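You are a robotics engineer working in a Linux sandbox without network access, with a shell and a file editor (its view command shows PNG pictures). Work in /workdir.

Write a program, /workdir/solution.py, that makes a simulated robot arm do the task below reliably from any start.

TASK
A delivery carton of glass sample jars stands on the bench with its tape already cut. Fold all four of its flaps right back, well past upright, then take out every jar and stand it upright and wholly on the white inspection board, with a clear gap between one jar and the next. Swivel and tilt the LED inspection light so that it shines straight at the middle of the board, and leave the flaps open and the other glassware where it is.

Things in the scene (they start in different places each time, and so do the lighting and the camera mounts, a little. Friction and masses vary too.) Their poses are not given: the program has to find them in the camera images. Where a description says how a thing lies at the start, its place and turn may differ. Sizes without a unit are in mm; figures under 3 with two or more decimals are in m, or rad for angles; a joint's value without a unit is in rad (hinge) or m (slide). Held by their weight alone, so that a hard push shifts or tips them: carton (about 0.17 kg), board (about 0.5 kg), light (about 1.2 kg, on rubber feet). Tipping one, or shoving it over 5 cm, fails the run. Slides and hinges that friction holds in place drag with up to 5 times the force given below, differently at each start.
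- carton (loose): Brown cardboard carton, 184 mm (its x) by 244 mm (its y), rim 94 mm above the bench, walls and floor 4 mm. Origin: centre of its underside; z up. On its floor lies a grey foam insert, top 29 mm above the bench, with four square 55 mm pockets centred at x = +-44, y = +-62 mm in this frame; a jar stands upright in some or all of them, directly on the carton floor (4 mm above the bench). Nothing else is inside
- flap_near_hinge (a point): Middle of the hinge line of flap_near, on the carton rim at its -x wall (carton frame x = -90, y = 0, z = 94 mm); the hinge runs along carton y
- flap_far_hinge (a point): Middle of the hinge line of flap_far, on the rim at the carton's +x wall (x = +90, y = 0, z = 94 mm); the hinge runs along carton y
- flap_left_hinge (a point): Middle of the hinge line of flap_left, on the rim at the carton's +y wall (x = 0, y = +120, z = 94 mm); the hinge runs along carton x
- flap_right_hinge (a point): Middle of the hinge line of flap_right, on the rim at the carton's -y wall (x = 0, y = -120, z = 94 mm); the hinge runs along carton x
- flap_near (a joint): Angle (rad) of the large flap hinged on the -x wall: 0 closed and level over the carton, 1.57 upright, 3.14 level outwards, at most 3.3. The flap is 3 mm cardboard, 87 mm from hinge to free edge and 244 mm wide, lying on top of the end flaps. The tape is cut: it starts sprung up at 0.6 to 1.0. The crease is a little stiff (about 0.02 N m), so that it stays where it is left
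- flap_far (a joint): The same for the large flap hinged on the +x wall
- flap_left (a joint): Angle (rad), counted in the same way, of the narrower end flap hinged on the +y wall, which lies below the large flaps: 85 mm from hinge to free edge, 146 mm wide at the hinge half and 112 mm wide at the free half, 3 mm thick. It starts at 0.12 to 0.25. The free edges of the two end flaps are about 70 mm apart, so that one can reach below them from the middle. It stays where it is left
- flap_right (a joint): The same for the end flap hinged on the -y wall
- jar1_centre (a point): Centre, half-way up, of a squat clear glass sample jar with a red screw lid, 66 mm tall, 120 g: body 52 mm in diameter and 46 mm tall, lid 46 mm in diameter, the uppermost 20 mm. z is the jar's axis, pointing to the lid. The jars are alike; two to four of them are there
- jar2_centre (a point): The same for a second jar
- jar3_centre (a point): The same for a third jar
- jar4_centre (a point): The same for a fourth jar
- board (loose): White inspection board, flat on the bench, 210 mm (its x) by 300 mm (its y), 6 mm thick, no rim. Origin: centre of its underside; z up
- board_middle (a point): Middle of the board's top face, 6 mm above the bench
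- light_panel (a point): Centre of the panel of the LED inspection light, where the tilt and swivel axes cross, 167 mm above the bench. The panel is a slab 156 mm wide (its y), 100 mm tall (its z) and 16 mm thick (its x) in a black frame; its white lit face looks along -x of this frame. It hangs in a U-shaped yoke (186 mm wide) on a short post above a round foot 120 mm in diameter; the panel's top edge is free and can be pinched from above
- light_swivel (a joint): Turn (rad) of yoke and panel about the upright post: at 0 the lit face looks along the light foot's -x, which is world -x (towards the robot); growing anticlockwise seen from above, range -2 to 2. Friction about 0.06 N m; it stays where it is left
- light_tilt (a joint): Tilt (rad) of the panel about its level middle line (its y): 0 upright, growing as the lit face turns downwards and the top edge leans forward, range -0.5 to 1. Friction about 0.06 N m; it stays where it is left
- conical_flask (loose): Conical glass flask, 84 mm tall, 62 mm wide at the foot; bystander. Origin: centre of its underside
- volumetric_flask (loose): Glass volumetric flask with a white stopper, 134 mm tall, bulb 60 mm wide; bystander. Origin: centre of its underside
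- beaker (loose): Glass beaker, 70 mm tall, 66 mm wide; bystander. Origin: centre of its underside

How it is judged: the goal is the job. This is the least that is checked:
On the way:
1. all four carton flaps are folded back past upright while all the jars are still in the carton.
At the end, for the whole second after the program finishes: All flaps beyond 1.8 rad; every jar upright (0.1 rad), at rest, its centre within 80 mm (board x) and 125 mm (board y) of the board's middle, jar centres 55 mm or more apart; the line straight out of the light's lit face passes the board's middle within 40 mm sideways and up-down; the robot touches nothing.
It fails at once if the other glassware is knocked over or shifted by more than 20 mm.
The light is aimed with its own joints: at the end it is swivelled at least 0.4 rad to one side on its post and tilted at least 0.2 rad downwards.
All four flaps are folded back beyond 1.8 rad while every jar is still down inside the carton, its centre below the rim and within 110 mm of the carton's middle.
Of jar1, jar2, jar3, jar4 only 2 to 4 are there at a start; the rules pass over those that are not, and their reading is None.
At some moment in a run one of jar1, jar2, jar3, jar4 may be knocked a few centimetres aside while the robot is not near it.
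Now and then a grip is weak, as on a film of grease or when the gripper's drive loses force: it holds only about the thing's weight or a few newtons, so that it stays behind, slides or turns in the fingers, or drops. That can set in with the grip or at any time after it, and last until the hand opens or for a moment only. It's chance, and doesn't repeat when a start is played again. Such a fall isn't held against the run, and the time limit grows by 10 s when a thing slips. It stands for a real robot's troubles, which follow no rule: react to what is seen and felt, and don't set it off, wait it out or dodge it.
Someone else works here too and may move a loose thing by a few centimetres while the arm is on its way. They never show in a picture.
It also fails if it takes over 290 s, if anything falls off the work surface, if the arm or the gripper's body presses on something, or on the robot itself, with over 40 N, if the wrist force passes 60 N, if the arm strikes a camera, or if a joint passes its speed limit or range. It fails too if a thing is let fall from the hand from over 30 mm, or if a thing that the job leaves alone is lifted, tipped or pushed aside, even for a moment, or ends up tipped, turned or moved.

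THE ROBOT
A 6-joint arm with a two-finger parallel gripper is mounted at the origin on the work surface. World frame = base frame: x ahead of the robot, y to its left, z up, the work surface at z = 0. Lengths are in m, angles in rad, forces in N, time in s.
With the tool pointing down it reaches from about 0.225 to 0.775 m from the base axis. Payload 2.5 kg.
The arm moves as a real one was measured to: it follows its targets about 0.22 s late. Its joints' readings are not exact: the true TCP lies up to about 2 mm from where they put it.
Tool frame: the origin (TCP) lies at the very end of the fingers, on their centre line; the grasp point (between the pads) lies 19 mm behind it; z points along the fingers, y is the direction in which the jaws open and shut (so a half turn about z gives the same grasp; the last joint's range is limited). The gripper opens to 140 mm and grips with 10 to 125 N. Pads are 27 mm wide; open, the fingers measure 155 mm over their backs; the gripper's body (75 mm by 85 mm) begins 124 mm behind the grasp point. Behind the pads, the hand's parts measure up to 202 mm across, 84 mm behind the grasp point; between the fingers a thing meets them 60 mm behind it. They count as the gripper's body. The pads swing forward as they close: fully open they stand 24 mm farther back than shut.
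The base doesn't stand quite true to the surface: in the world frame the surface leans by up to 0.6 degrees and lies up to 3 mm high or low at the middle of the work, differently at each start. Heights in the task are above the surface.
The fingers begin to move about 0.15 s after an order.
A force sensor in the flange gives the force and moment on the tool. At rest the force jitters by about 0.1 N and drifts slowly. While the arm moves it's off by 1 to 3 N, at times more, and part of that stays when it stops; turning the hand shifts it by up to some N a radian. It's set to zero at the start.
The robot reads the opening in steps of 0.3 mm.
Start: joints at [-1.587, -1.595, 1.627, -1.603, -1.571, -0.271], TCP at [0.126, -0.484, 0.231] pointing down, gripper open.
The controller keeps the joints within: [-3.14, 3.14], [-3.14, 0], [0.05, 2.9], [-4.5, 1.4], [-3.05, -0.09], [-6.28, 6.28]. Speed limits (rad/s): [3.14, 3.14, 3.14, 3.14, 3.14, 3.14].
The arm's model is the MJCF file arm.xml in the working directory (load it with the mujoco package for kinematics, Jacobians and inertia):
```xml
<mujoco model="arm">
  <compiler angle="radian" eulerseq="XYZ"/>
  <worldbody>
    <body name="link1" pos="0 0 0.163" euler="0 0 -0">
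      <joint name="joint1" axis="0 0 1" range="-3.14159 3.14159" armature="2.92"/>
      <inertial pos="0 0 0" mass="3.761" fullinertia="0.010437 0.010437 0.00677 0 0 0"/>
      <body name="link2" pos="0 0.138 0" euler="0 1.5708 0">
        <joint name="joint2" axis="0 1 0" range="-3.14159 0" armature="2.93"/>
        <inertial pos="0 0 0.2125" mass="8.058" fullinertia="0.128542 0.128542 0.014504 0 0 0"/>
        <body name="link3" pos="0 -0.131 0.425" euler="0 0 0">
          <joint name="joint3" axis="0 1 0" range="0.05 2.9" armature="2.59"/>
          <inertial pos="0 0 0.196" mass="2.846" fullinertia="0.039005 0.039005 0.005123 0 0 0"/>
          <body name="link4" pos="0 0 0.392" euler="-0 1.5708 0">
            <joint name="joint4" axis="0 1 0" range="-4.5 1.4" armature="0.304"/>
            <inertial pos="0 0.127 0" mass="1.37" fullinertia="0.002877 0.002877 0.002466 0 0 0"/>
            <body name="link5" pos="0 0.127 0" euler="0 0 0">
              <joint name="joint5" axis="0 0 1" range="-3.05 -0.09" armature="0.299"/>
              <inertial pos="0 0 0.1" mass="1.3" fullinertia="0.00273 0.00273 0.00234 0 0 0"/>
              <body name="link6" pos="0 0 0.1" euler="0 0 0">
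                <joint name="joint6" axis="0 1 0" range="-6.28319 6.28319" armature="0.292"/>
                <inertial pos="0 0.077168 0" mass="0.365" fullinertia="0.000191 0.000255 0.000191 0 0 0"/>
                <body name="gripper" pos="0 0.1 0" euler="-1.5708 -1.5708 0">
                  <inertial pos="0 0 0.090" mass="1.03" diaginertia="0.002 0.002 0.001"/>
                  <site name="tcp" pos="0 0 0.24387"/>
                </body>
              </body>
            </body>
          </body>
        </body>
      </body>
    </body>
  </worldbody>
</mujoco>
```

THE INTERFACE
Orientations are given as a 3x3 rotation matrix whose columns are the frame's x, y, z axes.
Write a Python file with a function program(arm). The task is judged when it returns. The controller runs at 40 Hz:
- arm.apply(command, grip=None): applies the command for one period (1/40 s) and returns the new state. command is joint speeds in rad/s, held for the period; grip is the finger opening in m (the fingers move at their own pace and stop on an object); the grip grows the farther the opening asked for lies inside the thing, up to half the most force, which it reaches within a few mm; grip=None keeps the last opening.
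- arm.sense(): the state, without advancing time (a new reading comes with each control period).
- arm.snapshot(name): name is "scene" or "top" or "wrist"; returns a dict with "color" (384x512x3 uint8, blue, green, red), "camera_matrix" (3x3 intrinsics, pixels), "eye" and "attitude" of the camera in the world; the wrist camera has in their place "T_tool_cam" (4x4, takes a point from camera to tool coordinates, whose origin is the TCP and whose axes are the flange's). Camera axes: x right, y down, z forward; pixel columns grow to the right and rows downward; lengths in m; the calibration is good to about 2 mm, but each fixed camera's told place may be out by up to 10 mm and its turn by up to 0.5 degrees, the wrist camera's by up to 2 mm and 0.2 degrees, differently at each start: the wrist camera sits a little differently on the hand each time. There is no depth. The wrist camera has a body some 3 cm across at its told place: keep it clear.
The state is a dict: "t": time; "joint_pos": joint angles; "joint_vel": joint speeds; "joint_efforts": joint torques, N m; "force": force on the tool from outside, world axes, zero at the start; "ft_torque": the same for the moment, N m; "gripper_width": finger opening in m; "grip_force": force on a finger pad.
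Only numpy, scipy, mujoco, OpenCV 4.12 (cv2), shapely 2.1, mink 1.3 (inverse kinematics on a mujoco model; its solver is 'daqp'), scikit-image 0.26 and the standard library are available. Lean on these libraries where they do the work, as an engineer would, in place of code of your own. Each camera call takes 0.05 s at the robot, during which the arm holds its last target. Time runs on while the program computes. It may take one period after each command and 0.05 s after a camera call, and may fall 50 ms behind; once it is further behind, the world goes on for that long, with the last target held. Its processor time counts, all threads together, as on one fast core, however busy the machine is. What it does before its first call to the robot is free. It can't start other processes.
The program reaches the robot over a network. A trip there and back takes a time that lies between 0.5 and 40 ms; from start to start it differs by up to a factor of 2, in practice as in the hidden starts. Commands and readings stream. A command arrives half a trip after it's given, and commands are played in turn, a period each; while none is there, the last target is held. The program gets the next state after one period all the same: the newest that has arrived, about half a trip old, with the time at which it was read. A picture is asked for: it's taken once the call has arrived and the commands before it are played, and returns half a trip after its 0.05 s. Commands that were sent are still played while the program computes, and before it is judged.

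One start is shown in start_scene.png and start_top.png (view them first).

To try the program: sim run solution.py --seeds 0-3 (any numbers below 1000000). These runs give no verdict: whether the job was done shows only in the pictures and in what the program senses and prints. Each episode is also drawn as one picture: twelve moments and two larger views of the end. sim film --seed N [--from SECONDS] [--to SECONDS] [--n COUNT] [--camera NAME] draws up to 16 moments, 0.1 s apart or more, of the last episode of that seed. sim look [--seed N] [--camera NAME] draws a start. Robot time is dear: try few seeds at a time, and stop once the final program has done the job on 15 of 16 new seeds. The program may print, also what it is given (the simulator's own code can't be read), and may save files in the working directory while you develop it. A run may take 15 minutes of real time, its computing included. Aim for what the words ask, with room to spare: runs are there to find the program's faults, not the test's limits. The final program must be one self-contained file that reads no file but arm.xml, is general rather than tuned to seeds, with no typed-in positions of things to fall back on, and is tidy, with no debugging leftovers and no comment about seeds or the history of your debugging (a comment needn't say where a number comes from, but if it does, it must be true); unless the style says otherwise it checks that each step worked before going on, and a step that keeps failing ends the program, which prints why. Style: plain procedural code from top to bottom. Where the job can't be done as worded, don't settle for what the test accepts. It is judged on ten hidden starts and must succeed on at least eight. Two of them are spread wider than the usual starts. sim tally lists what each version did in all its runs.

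```bash
cd /workdir; ls -la; cat arm.xml | head -5; sim --help; nproc; python -V
```

View /workdir/start_scene.png

View /workdir/start_top.png

```text
total 560
drwxr-xr-x  3 agent agent   4096 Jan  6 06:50 .
drwxr-xr-x 23 root  root    4096 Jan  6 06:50 ..
-rw-r--r--  1 agent agent   1910 Jan  1  1970 arm.xml
drwxr-xr-x  2 agent agent   4096 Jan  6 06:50 pics
-rw-r--r--  1 agent agent 279276 Jan  1  1970 start_scene.png
-rw-r--r--  1 agent agent 273849 Jan  1  1970 start_top.png
<mujoco model="arm">
  <compiler angle="radian" eulerseq="XYZ"/>
  <worldbody>
    <body name="link1" pos="0 0 0.163" euler="0 0 -0">
      <joint name="joint1" axis="0 0 1" range="-3.14159 3.14159" armature="2.92"/>
usage: sim [-h] {run,look,film,tally} ...

positional arguments:
  {run,look,film,tally}

options:
  -h, --help            show this help message and exit
4
Python 3.13.15
```

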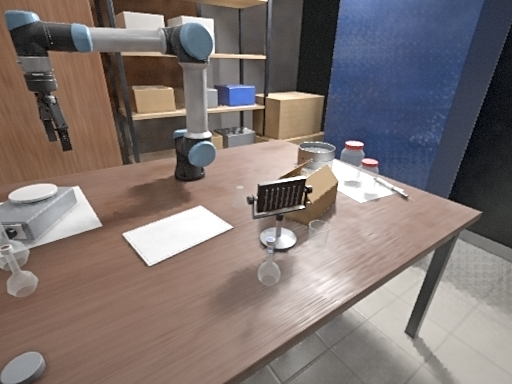

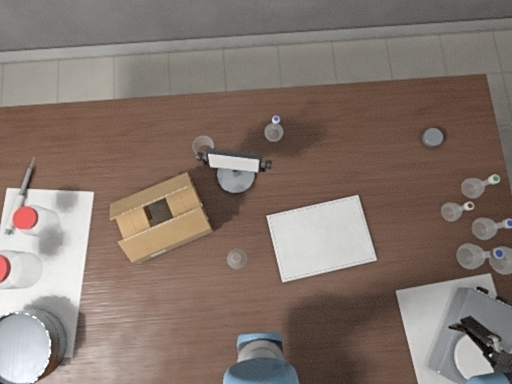

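```bash
cd /workdir; sim run --help; sim look --help; sim film --help; sim tally --help; ls pics; python -c "import matplotlib; print(matplotlib.__version__)"; pip list 2>/dev/null
```

```text
usage: sim run [-h] [--seeds SEEDS] [--film] program

positional arguments:
  program

options:
  -h, --help     show this help message and exit
  --seeds SEEDS
  --film
usage: sim look [-h] [--seed SEED] [--camera CAMERA]

options:
  -h, --help       show this help message and exit
  --seed SEED
  --camera CAMERA
usage: sim film [-h] [--seed SEED] [--from START] [--to STOP] [--n N]
                [--camera CAMERA]

options:
  -h, --help       show this help message and exit
  --seed SEED
  --from START
  --to STOP
  --n N
  --camera CAMERA
usage: sim tally [-h] [program]

positional arguments:
  program

options:
  -h, --help  show this help message and exit
Traceback (most recent call last):
  File "<string>", line 1, in <module>
    import matplotlib; print(matplotlib.__version__)
    ^^^^^^^^^^^^^^^^^
ModuleNotFoundError: No module named 'matplotlib'
```

```bash
cd /workdir; for s in 0 1 2 3 4 5; do sim look --seed $s --camera top; done; sim look --seed 0 --camera wrist; sim look --seed 0; ls pics
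```

```text
picture: /workdir/pics/look_1.png
picture: /workdir/pics/look_2.png
picture: /workdir/pics/look_3.png
picture: /workdir/pics/look_4.png
picture: /workdir/pics/look_5.png
picture: /workdir/pics/look_6.png
picture: /workdir/pics/look_7.png
picture: /workdir/pics/look_8.png
look_1.png
look_2.png
look_3.png
look_4.png
look_5.png
look_6.png
look_7.png
look_8.png
```

```bash
cd /workdir; python -c "
import cv2,numpy as np
ims=[cv2.imread(f'pics/look_{i}.png') for i in range(1,9)]
print([i.shape for i in ims])
cv2.imwrite('m.png',np.vstack([np.hstack(ims[0:3]),np.hstack(ims[3:6]),np.hstack([ims[6],ims[7],ims[7]])]))"
```

View /workdir/m.png

```text
[(384, 512, 3), (384, 512, 3), (384, 512, 3), (384, 512, 3), (384, 512, 3), (384, 512, 3), (384, 512, 3), (384, 512, 3)]
```

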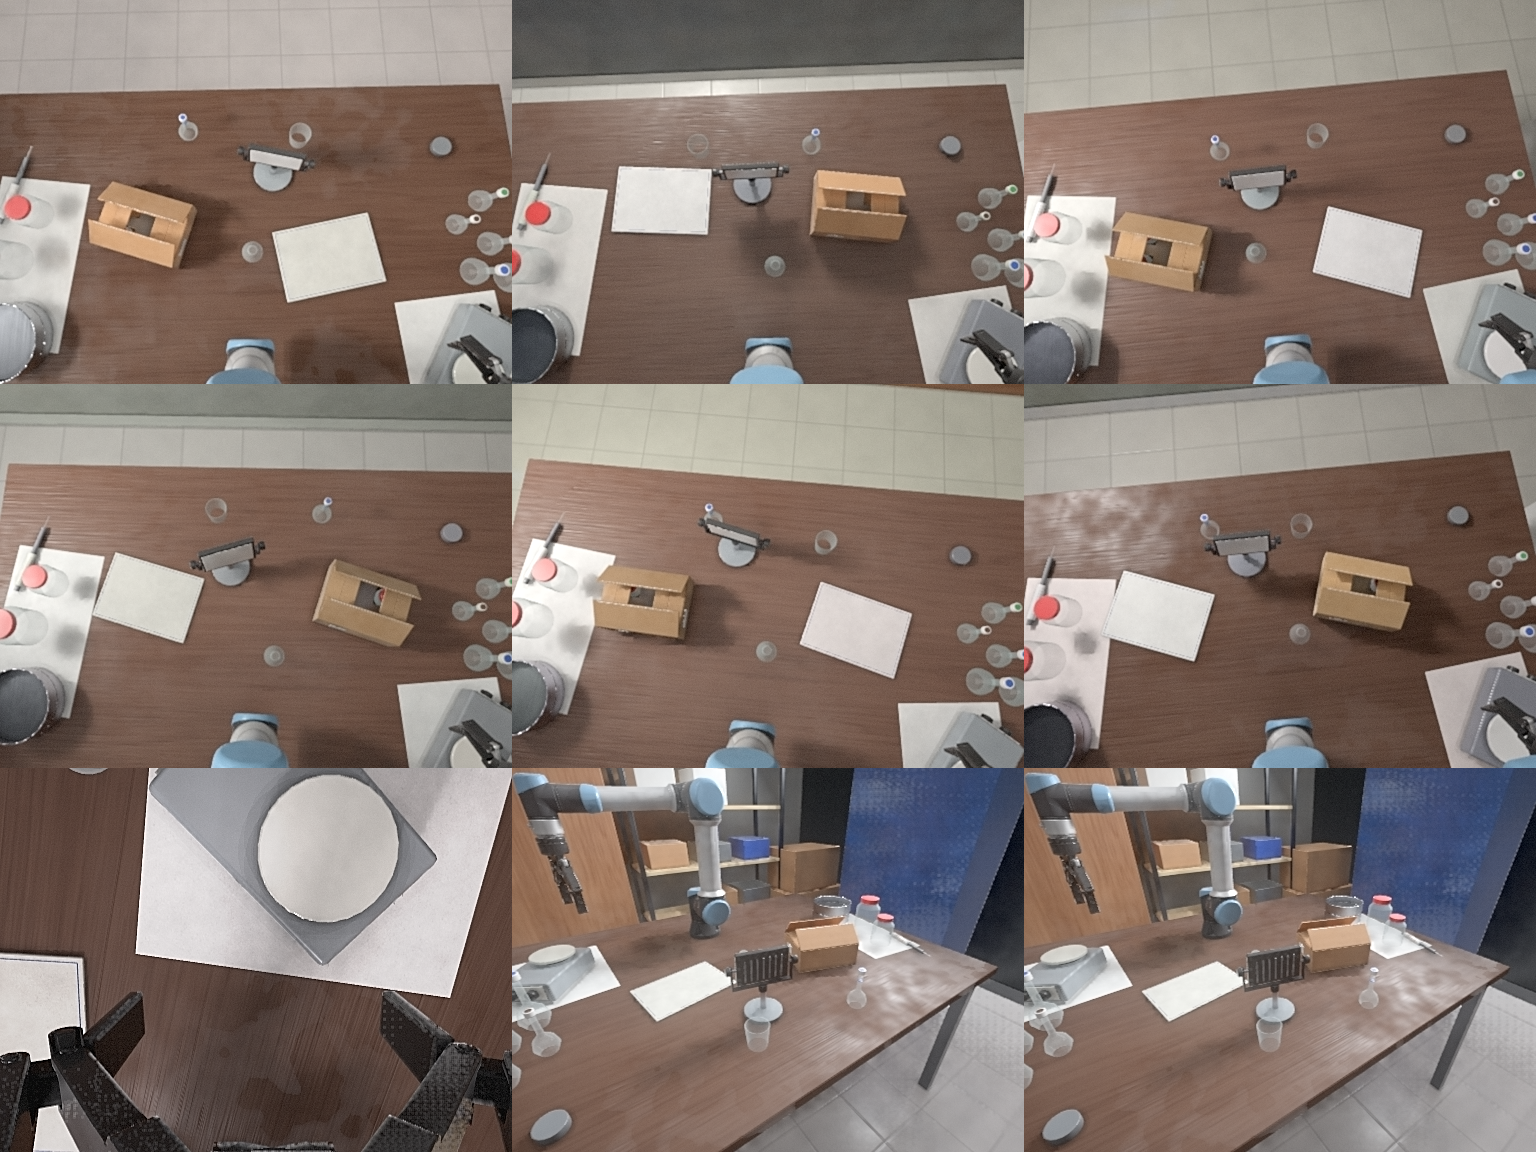

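```bash
cd /workdir; for s in $(seq 6 29); do sim look --seed $s --camera top >/dev/null; done; python -c "
import cv2,numpy as np
ims=[cv2.imread(f'pics/look_{i}.png') for i in range(9,33)]
for k in range(2):
  cv2.imwrite(f'm{k}.png',np.vstack([np.hstack(ims[k*12+r*3:k*12+r*3+3]) for r in range(4)]))"
```

View /workdir/m0.png

View /workdir/m1.png

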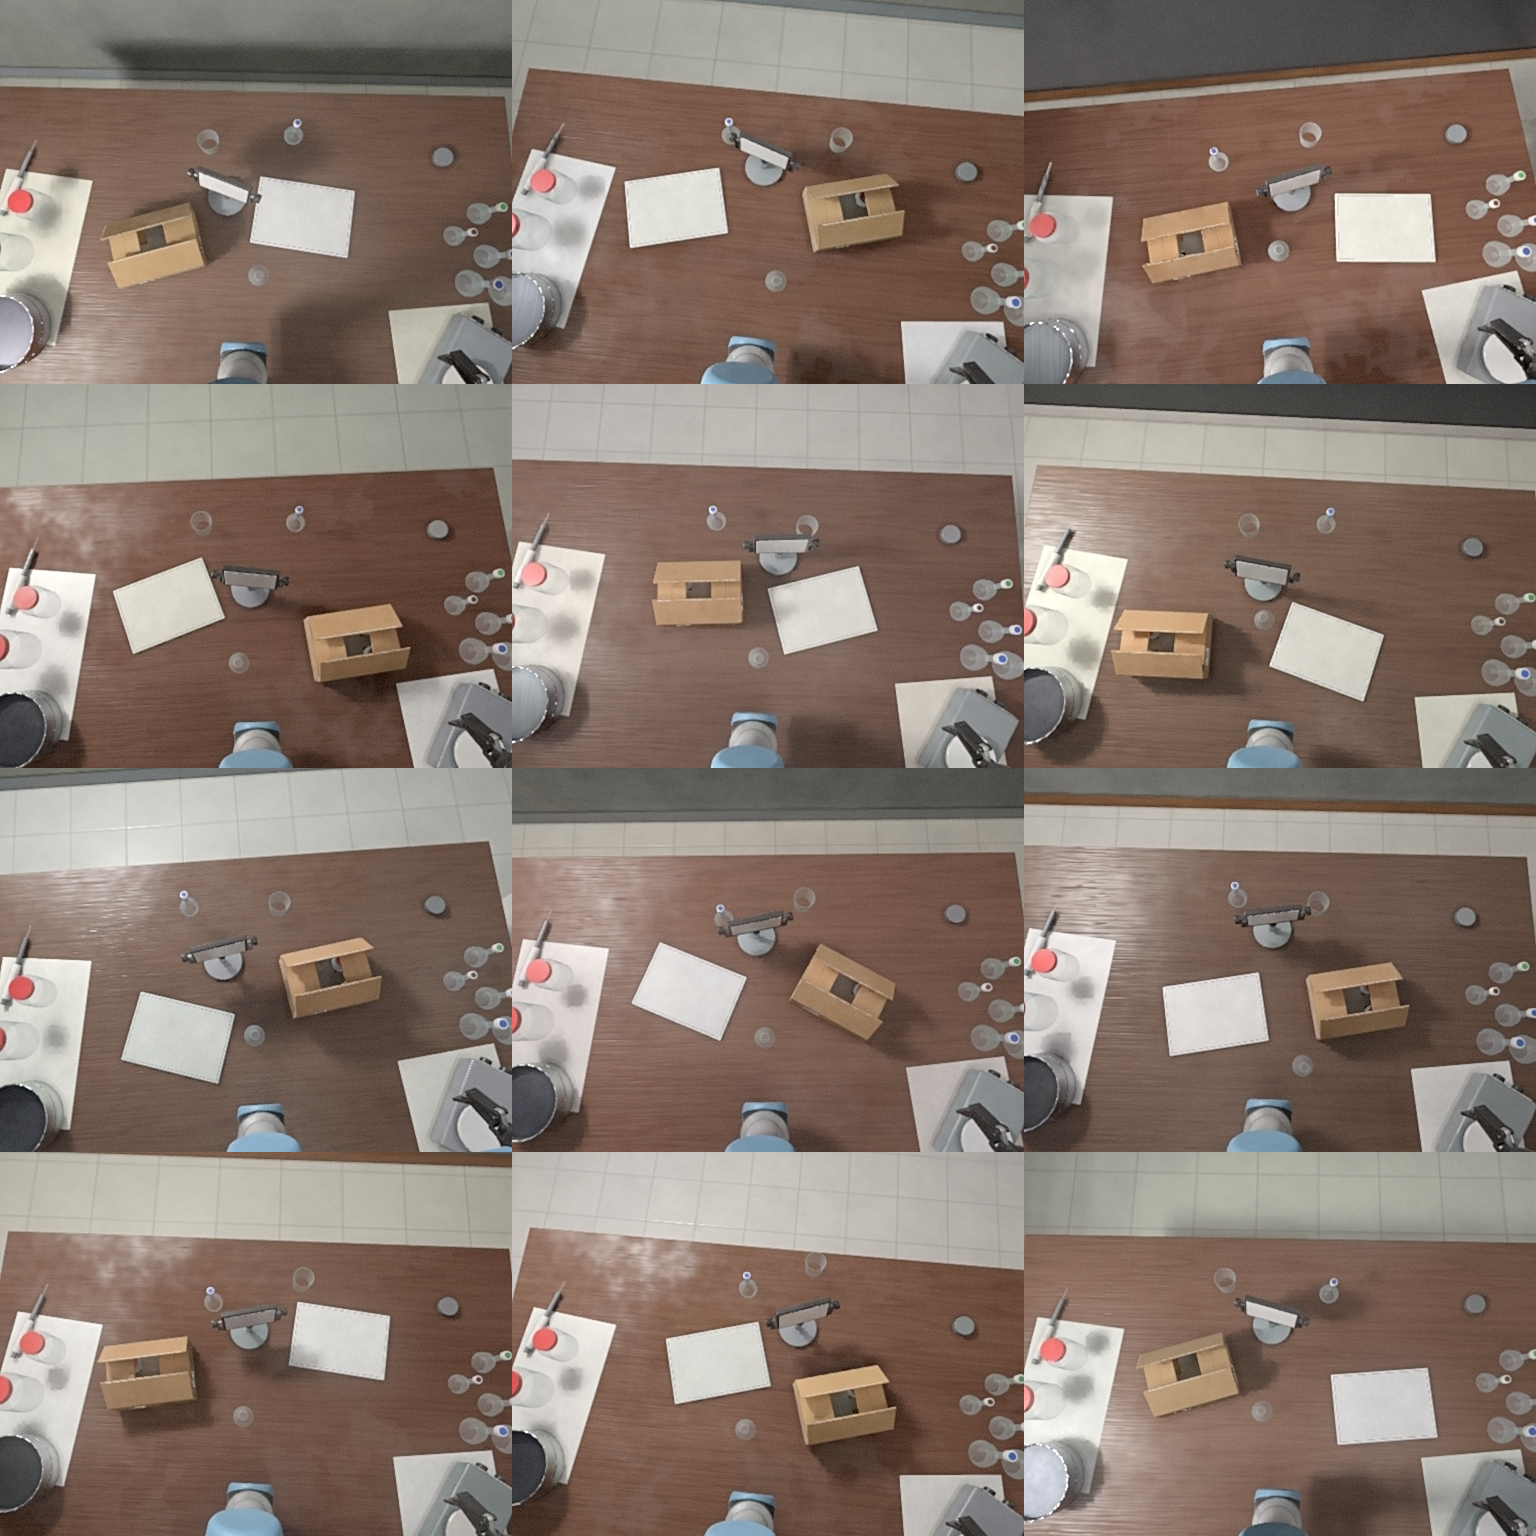

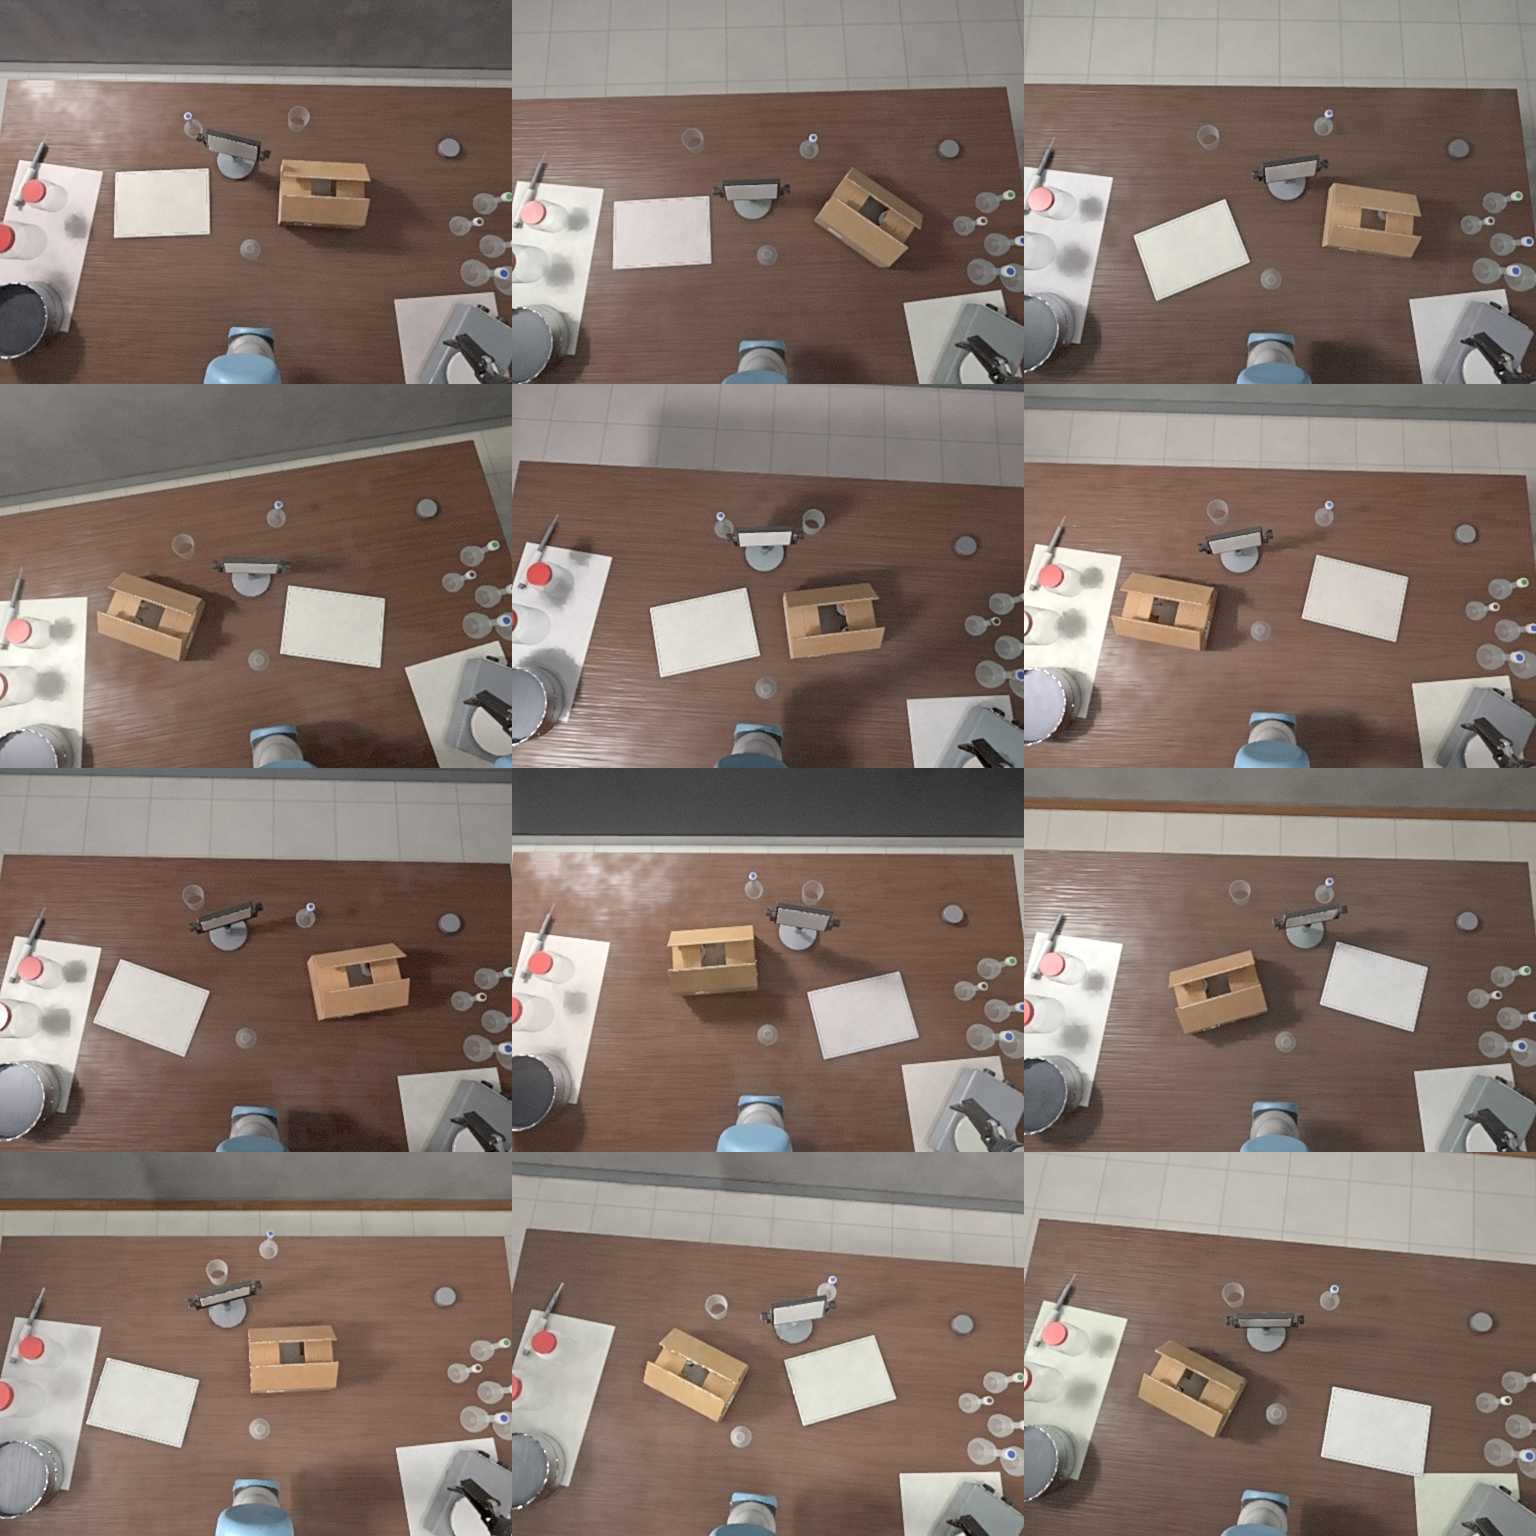

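```bash
mkdir -p /workdir/dev /workdir/data; cd /workdir; cat > dev/base.py <<'EOF'
import cv2, mink, mujoco, numpy as np, pickle, time, os
from scipy.spatial.transform import Rotation, Slerp
DT=1/40
MODEL=mujoco.MjModel.from_xml_path("arm.xml")
CFG=mink.Configuration(MODEL)
TASK=mink.FrameTask("tcp","site",1.0,0.3,lm_damping=0.0)
LIM=[mink.ConfigurationLimit(MODEL)]
S={}
def fk(q):
    CFG.update(np.asarray(q)); T=CFG.get_transform_frame_to_world("tcp","site").as_matrix(); return T
def ik(T,q):
    CFG.update(q); TASK.set_target(mink.SE3.from_matrix(T))
    for i in range(30):
        if np.linalg.norm(TASK.compute_error(CFG))<2e-5: return CFG.q.copy()
        CFG.integrate_inplace(mink.solve_ik(CFG,[TASK],1.0,"daqp",damping=1e-8,limits=LIM),1.0)
    return None
def pose(p,R):
    T=np.eye(4);T[:3,:3]=R;T[:3,3]=p;return T
def rz(a): return Rotation.from_euler('z',a).as_matrix()
def down(yaw): return rz(yaw)@np.diag([1.,-1,-1])
def go(arm,T,grip=None,v=0.35):
    T0=fk(S['q']); sl=Slerp([0,1],Rotation.from_matrix([T0[:3,:3],T[:3,:3]]))
    ang=Rotation.from_matrix(T0[:3,:3].T@T[:3,:3]).magnitude()
    dur=max(0.5,1.6*np.linalg.norm(T[:3,3]-T0[:3,3])/v,1.6*ang/1.2)
    n=int(dur/DT)
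    for s in np.linspace(0,1,n+1)[1:]:
        s=s*s*(3-2*s)
        q=ik(pose(T0[:3,3]*(1-s)+T[:3,3]*s,sl(s).as_matrix()),S['q'])
        st=arm.apply((q-S['q'])/DT,grip);S['q']=q
        S.setdefault('log',[]).append((st,q))
def wait(arm,t,grip=None):
    for i in range(int(t/DT)):
        st=arm.apply(np.zeros(6),grip);S.setdefault('log',[]).append((st,S['q']))
def snap(arm,name):
    s=arm.snapshot(name); s['state']=arm.sense(); s['name']=name; s['tcp']=fk(s['state']['joint_pos']); S.setdefault('snaps',[]).append(s); return s
EOF
cat dev/base.py > dev/s1.py; cat >> dev/s1.py <<'EOF'
def program(arm):
    np.set_printoptions(precision=4,suppress=True)
    st=arm.sense(); S['q']=np.array(st['joint_pos']); print(st); print(fk(S['q']))
    for n in ['top','scene','wrist']:
        s=snap(arm,n); print({k:v for k,v in s.items() if k not in('color','state')})
    T=fk(S['q']); T[2,3]=0.33; go(arm,T)
    go(arm,pose([0.35,-0.3,0.33],T[:3,:3]))
    for yaw in [0]:
        pass
    wait(arm,0.6); snap(arm,'wrist'); snap(arm,'scene')
    R=rz(1.3)@T[:3,:3]
    go(arm,pose([0.45,-0.1,0.33],R))
    for g in [0.14,0.07,0.0]:
        wait(arm,1.5,g); snap(arm,'wrist'); snap(arm,'scene'); snap(arm,'top'); print(arm.sense(),S['q'])
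    pickle.dump(S,open('data/s1.pkl','wb'))
EOF
time sim run dev/s1.py --seeds 0
```

```text
seed 0: ran (10.62 s)
  peaks (forces smoothed over 0.04 s; joint_speed as a share of its limit): {'wrist_N': 1.35, 'joint_speed': 0.22}
  printed:
    {'t': 0.0, 'joint_pos': array([-1.5873, -1.5945,  1.6272, -1.6035, -1.5708, -0.2713]), 'joint_vel': array([ 0.0009, -0.0006, -0.0022, -0.0007, -0.0018,  0.    ]), 'joint_efforts': array([ -0.0598, -22.4701, -23.7154,  -2.671 ,  -0.0111,   0.0099]), 'force': array([0., 0., 0.]), 'ft_torque': array([-0.0001, -0.0012,  0.0007]), 'grip_force': 0.0, 'gripper_width': 0.13992}
    [[ 0.2521 -0.9677 -0.      0.126 ]
     [-0.9677 -0.2521  0.     -0.4839]
     [-0.      0.     -1.      0.2312]
     [ 0.      0.      0.      1.    ]]
    {'camera_matrix': array([[403.331 ,   0.    , 248.8596],
           [  0.    , 403.331 , 189.8987],
           [  0.    ,   0.    ,   1.    ]]), 'eye': array([ 0.3578, -0.0102,  1.2389]), 'attitude': array([[-0.0277, -0.9762,  0.2151],
           [-0.9996,  0.0287,  0.002 ],
           [-0.0081, -0.215 , -0.9766]]), 'name': 'top', 'tcp': array([[ 0.252 , -0.9677, -0.    ,  0.126 ],
           [-0.9677, -0.252 ,  0.    , -0.4839],
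           [-0.    ,  0.    , -1.    ,  0.2312],
           [ 0.    ,  0.    ,  0.    ,  1.    ]])}
    {'camera_matrix': array([[274.7877,   0.    , 259.9361],
           [  0.    , 274.7877, 194.2835],
           [  0.    ,   0.    ,   1.    ]]), 'eye': array([ 1.2457, -0.4456,  0.5636]), 'attitude': array([[ 0.5634,  0.4055, -0.7199],
           [ 0.8261, -0.267 ,  0.4962],
           [ 0.009 , -0.8743, -0.4854]]), 'name': 'scene', 'tcp': array([[ 0.252 , -0.9677, -0.    ,  0.126 ],
           [-0.9677, -0.252 ,  0.    , -0.4839],
           [-0.    ,  0.    , -1.    ,  0.2312],
           [ 0.    ,  0.    ,  0.    ,  1.    ]])}
    {'camera_matrix': array([[357.0311,   0.    , 254.5609],
           [  0.    , 357.0311, 194.2236],
           [  0.    ,   0.    ,   1.    ]]), 'T_tool_cam': array([[-0.0007, -0.9742, -0.2256,  0.0762],
           [ 1.    , -0.0009,  0.0007, -0.0044],
           [-0.0009, -0.2256,  0.9742, -0.2233],
           [ 0.    ,  0.    ,  0.    ,  1.    ]]), 'name': 'wrist', 'tcp': array([[ 0.2521, -0.9677, -0.    ,  0.126 ],
           [-0.9677, -0.2521,  0.    , -0.4839],
           [-0.    ,  0.    , -1.    ,  0.2312],
           [ 0.    ,  0.    ,  0.    ,  1.    ]])}
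    {'t': 6.0083, 'joint_pos': array([-0.5136, -1.6673,  1.4413, -1.3448, -1.5708, -0.4976]), 'joint_vel': array([ 0.0012,  0.0008, -0.0013,  0.0014, -0.0004, -0.001 ]), 'joint_efforts': array([ -0.1295, -18.8059, -23.175 ,  -2.6437,  -0.0204,   0.0232]), 'force': array([-10.7122,  -5.0889,  -0.403 ]), 'ft_torque': array([-0.1816,  0.3777,  0.0841]), 'grip_force': 0.0, 'gripper_width': 0.13992} [-0.5136 -1.6673  1.4413 -1.3448 -1.5708 -0.4976]
    {'t': 7.6583, 'joint_pos': array([-0.5136, -1.6673,  1.4413, -1.3448, -1.5708, -0.4976]), 'joint_vel': array([-0.0003,  0.0039, -0.0001, -0.0021, -0.0017,  0.0003]), 'joint_efforts': array([ -0.1602, -18.8222, -23.1931,  -2.6368,  -0.0016,   0.0025]), 'force': array([-10.372 ,  -4.8848,  -0.5412]), 'ft_torque': array([-0.1442,  0.3551,  0.0832]), 'grip_force': 0.0, 'gripper_width': 0.06996} [-0.5136 -1.6673  1.4413 -1.3448 -1.5708 -0.4976]
    {'t': 9.3167, 'joint_pos': array([-0.5136, -1.6673,  1.4413, -1.3448, -1.5708, -0.4976]), 'joint_vel': array([-0.0002,  0.0005,  0.0002,  0.0003, -0.0024, -0.0004]), 'joint_efforts': array([ -0.155 , -18.779 , -23.1772,  -2.6435,   0.0037,  -0.0072]), 'force': array([-10.3602,  -5.2175,  -0.5906]), 'ft_torque': array([-0.19  ,  0.3536,  0.081 ]), 'grip_force': 0.0, 'gripper_width': 0.0} [-0.5136 -1.6673  1.4413 -1.3448 -1.5708 -0.4976]
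seed 0 drawn, picture: /workdir/pics/film_1_0.png
1 run

real	0m11.822s
user	0m0.030s
sys	0m0.005s
```

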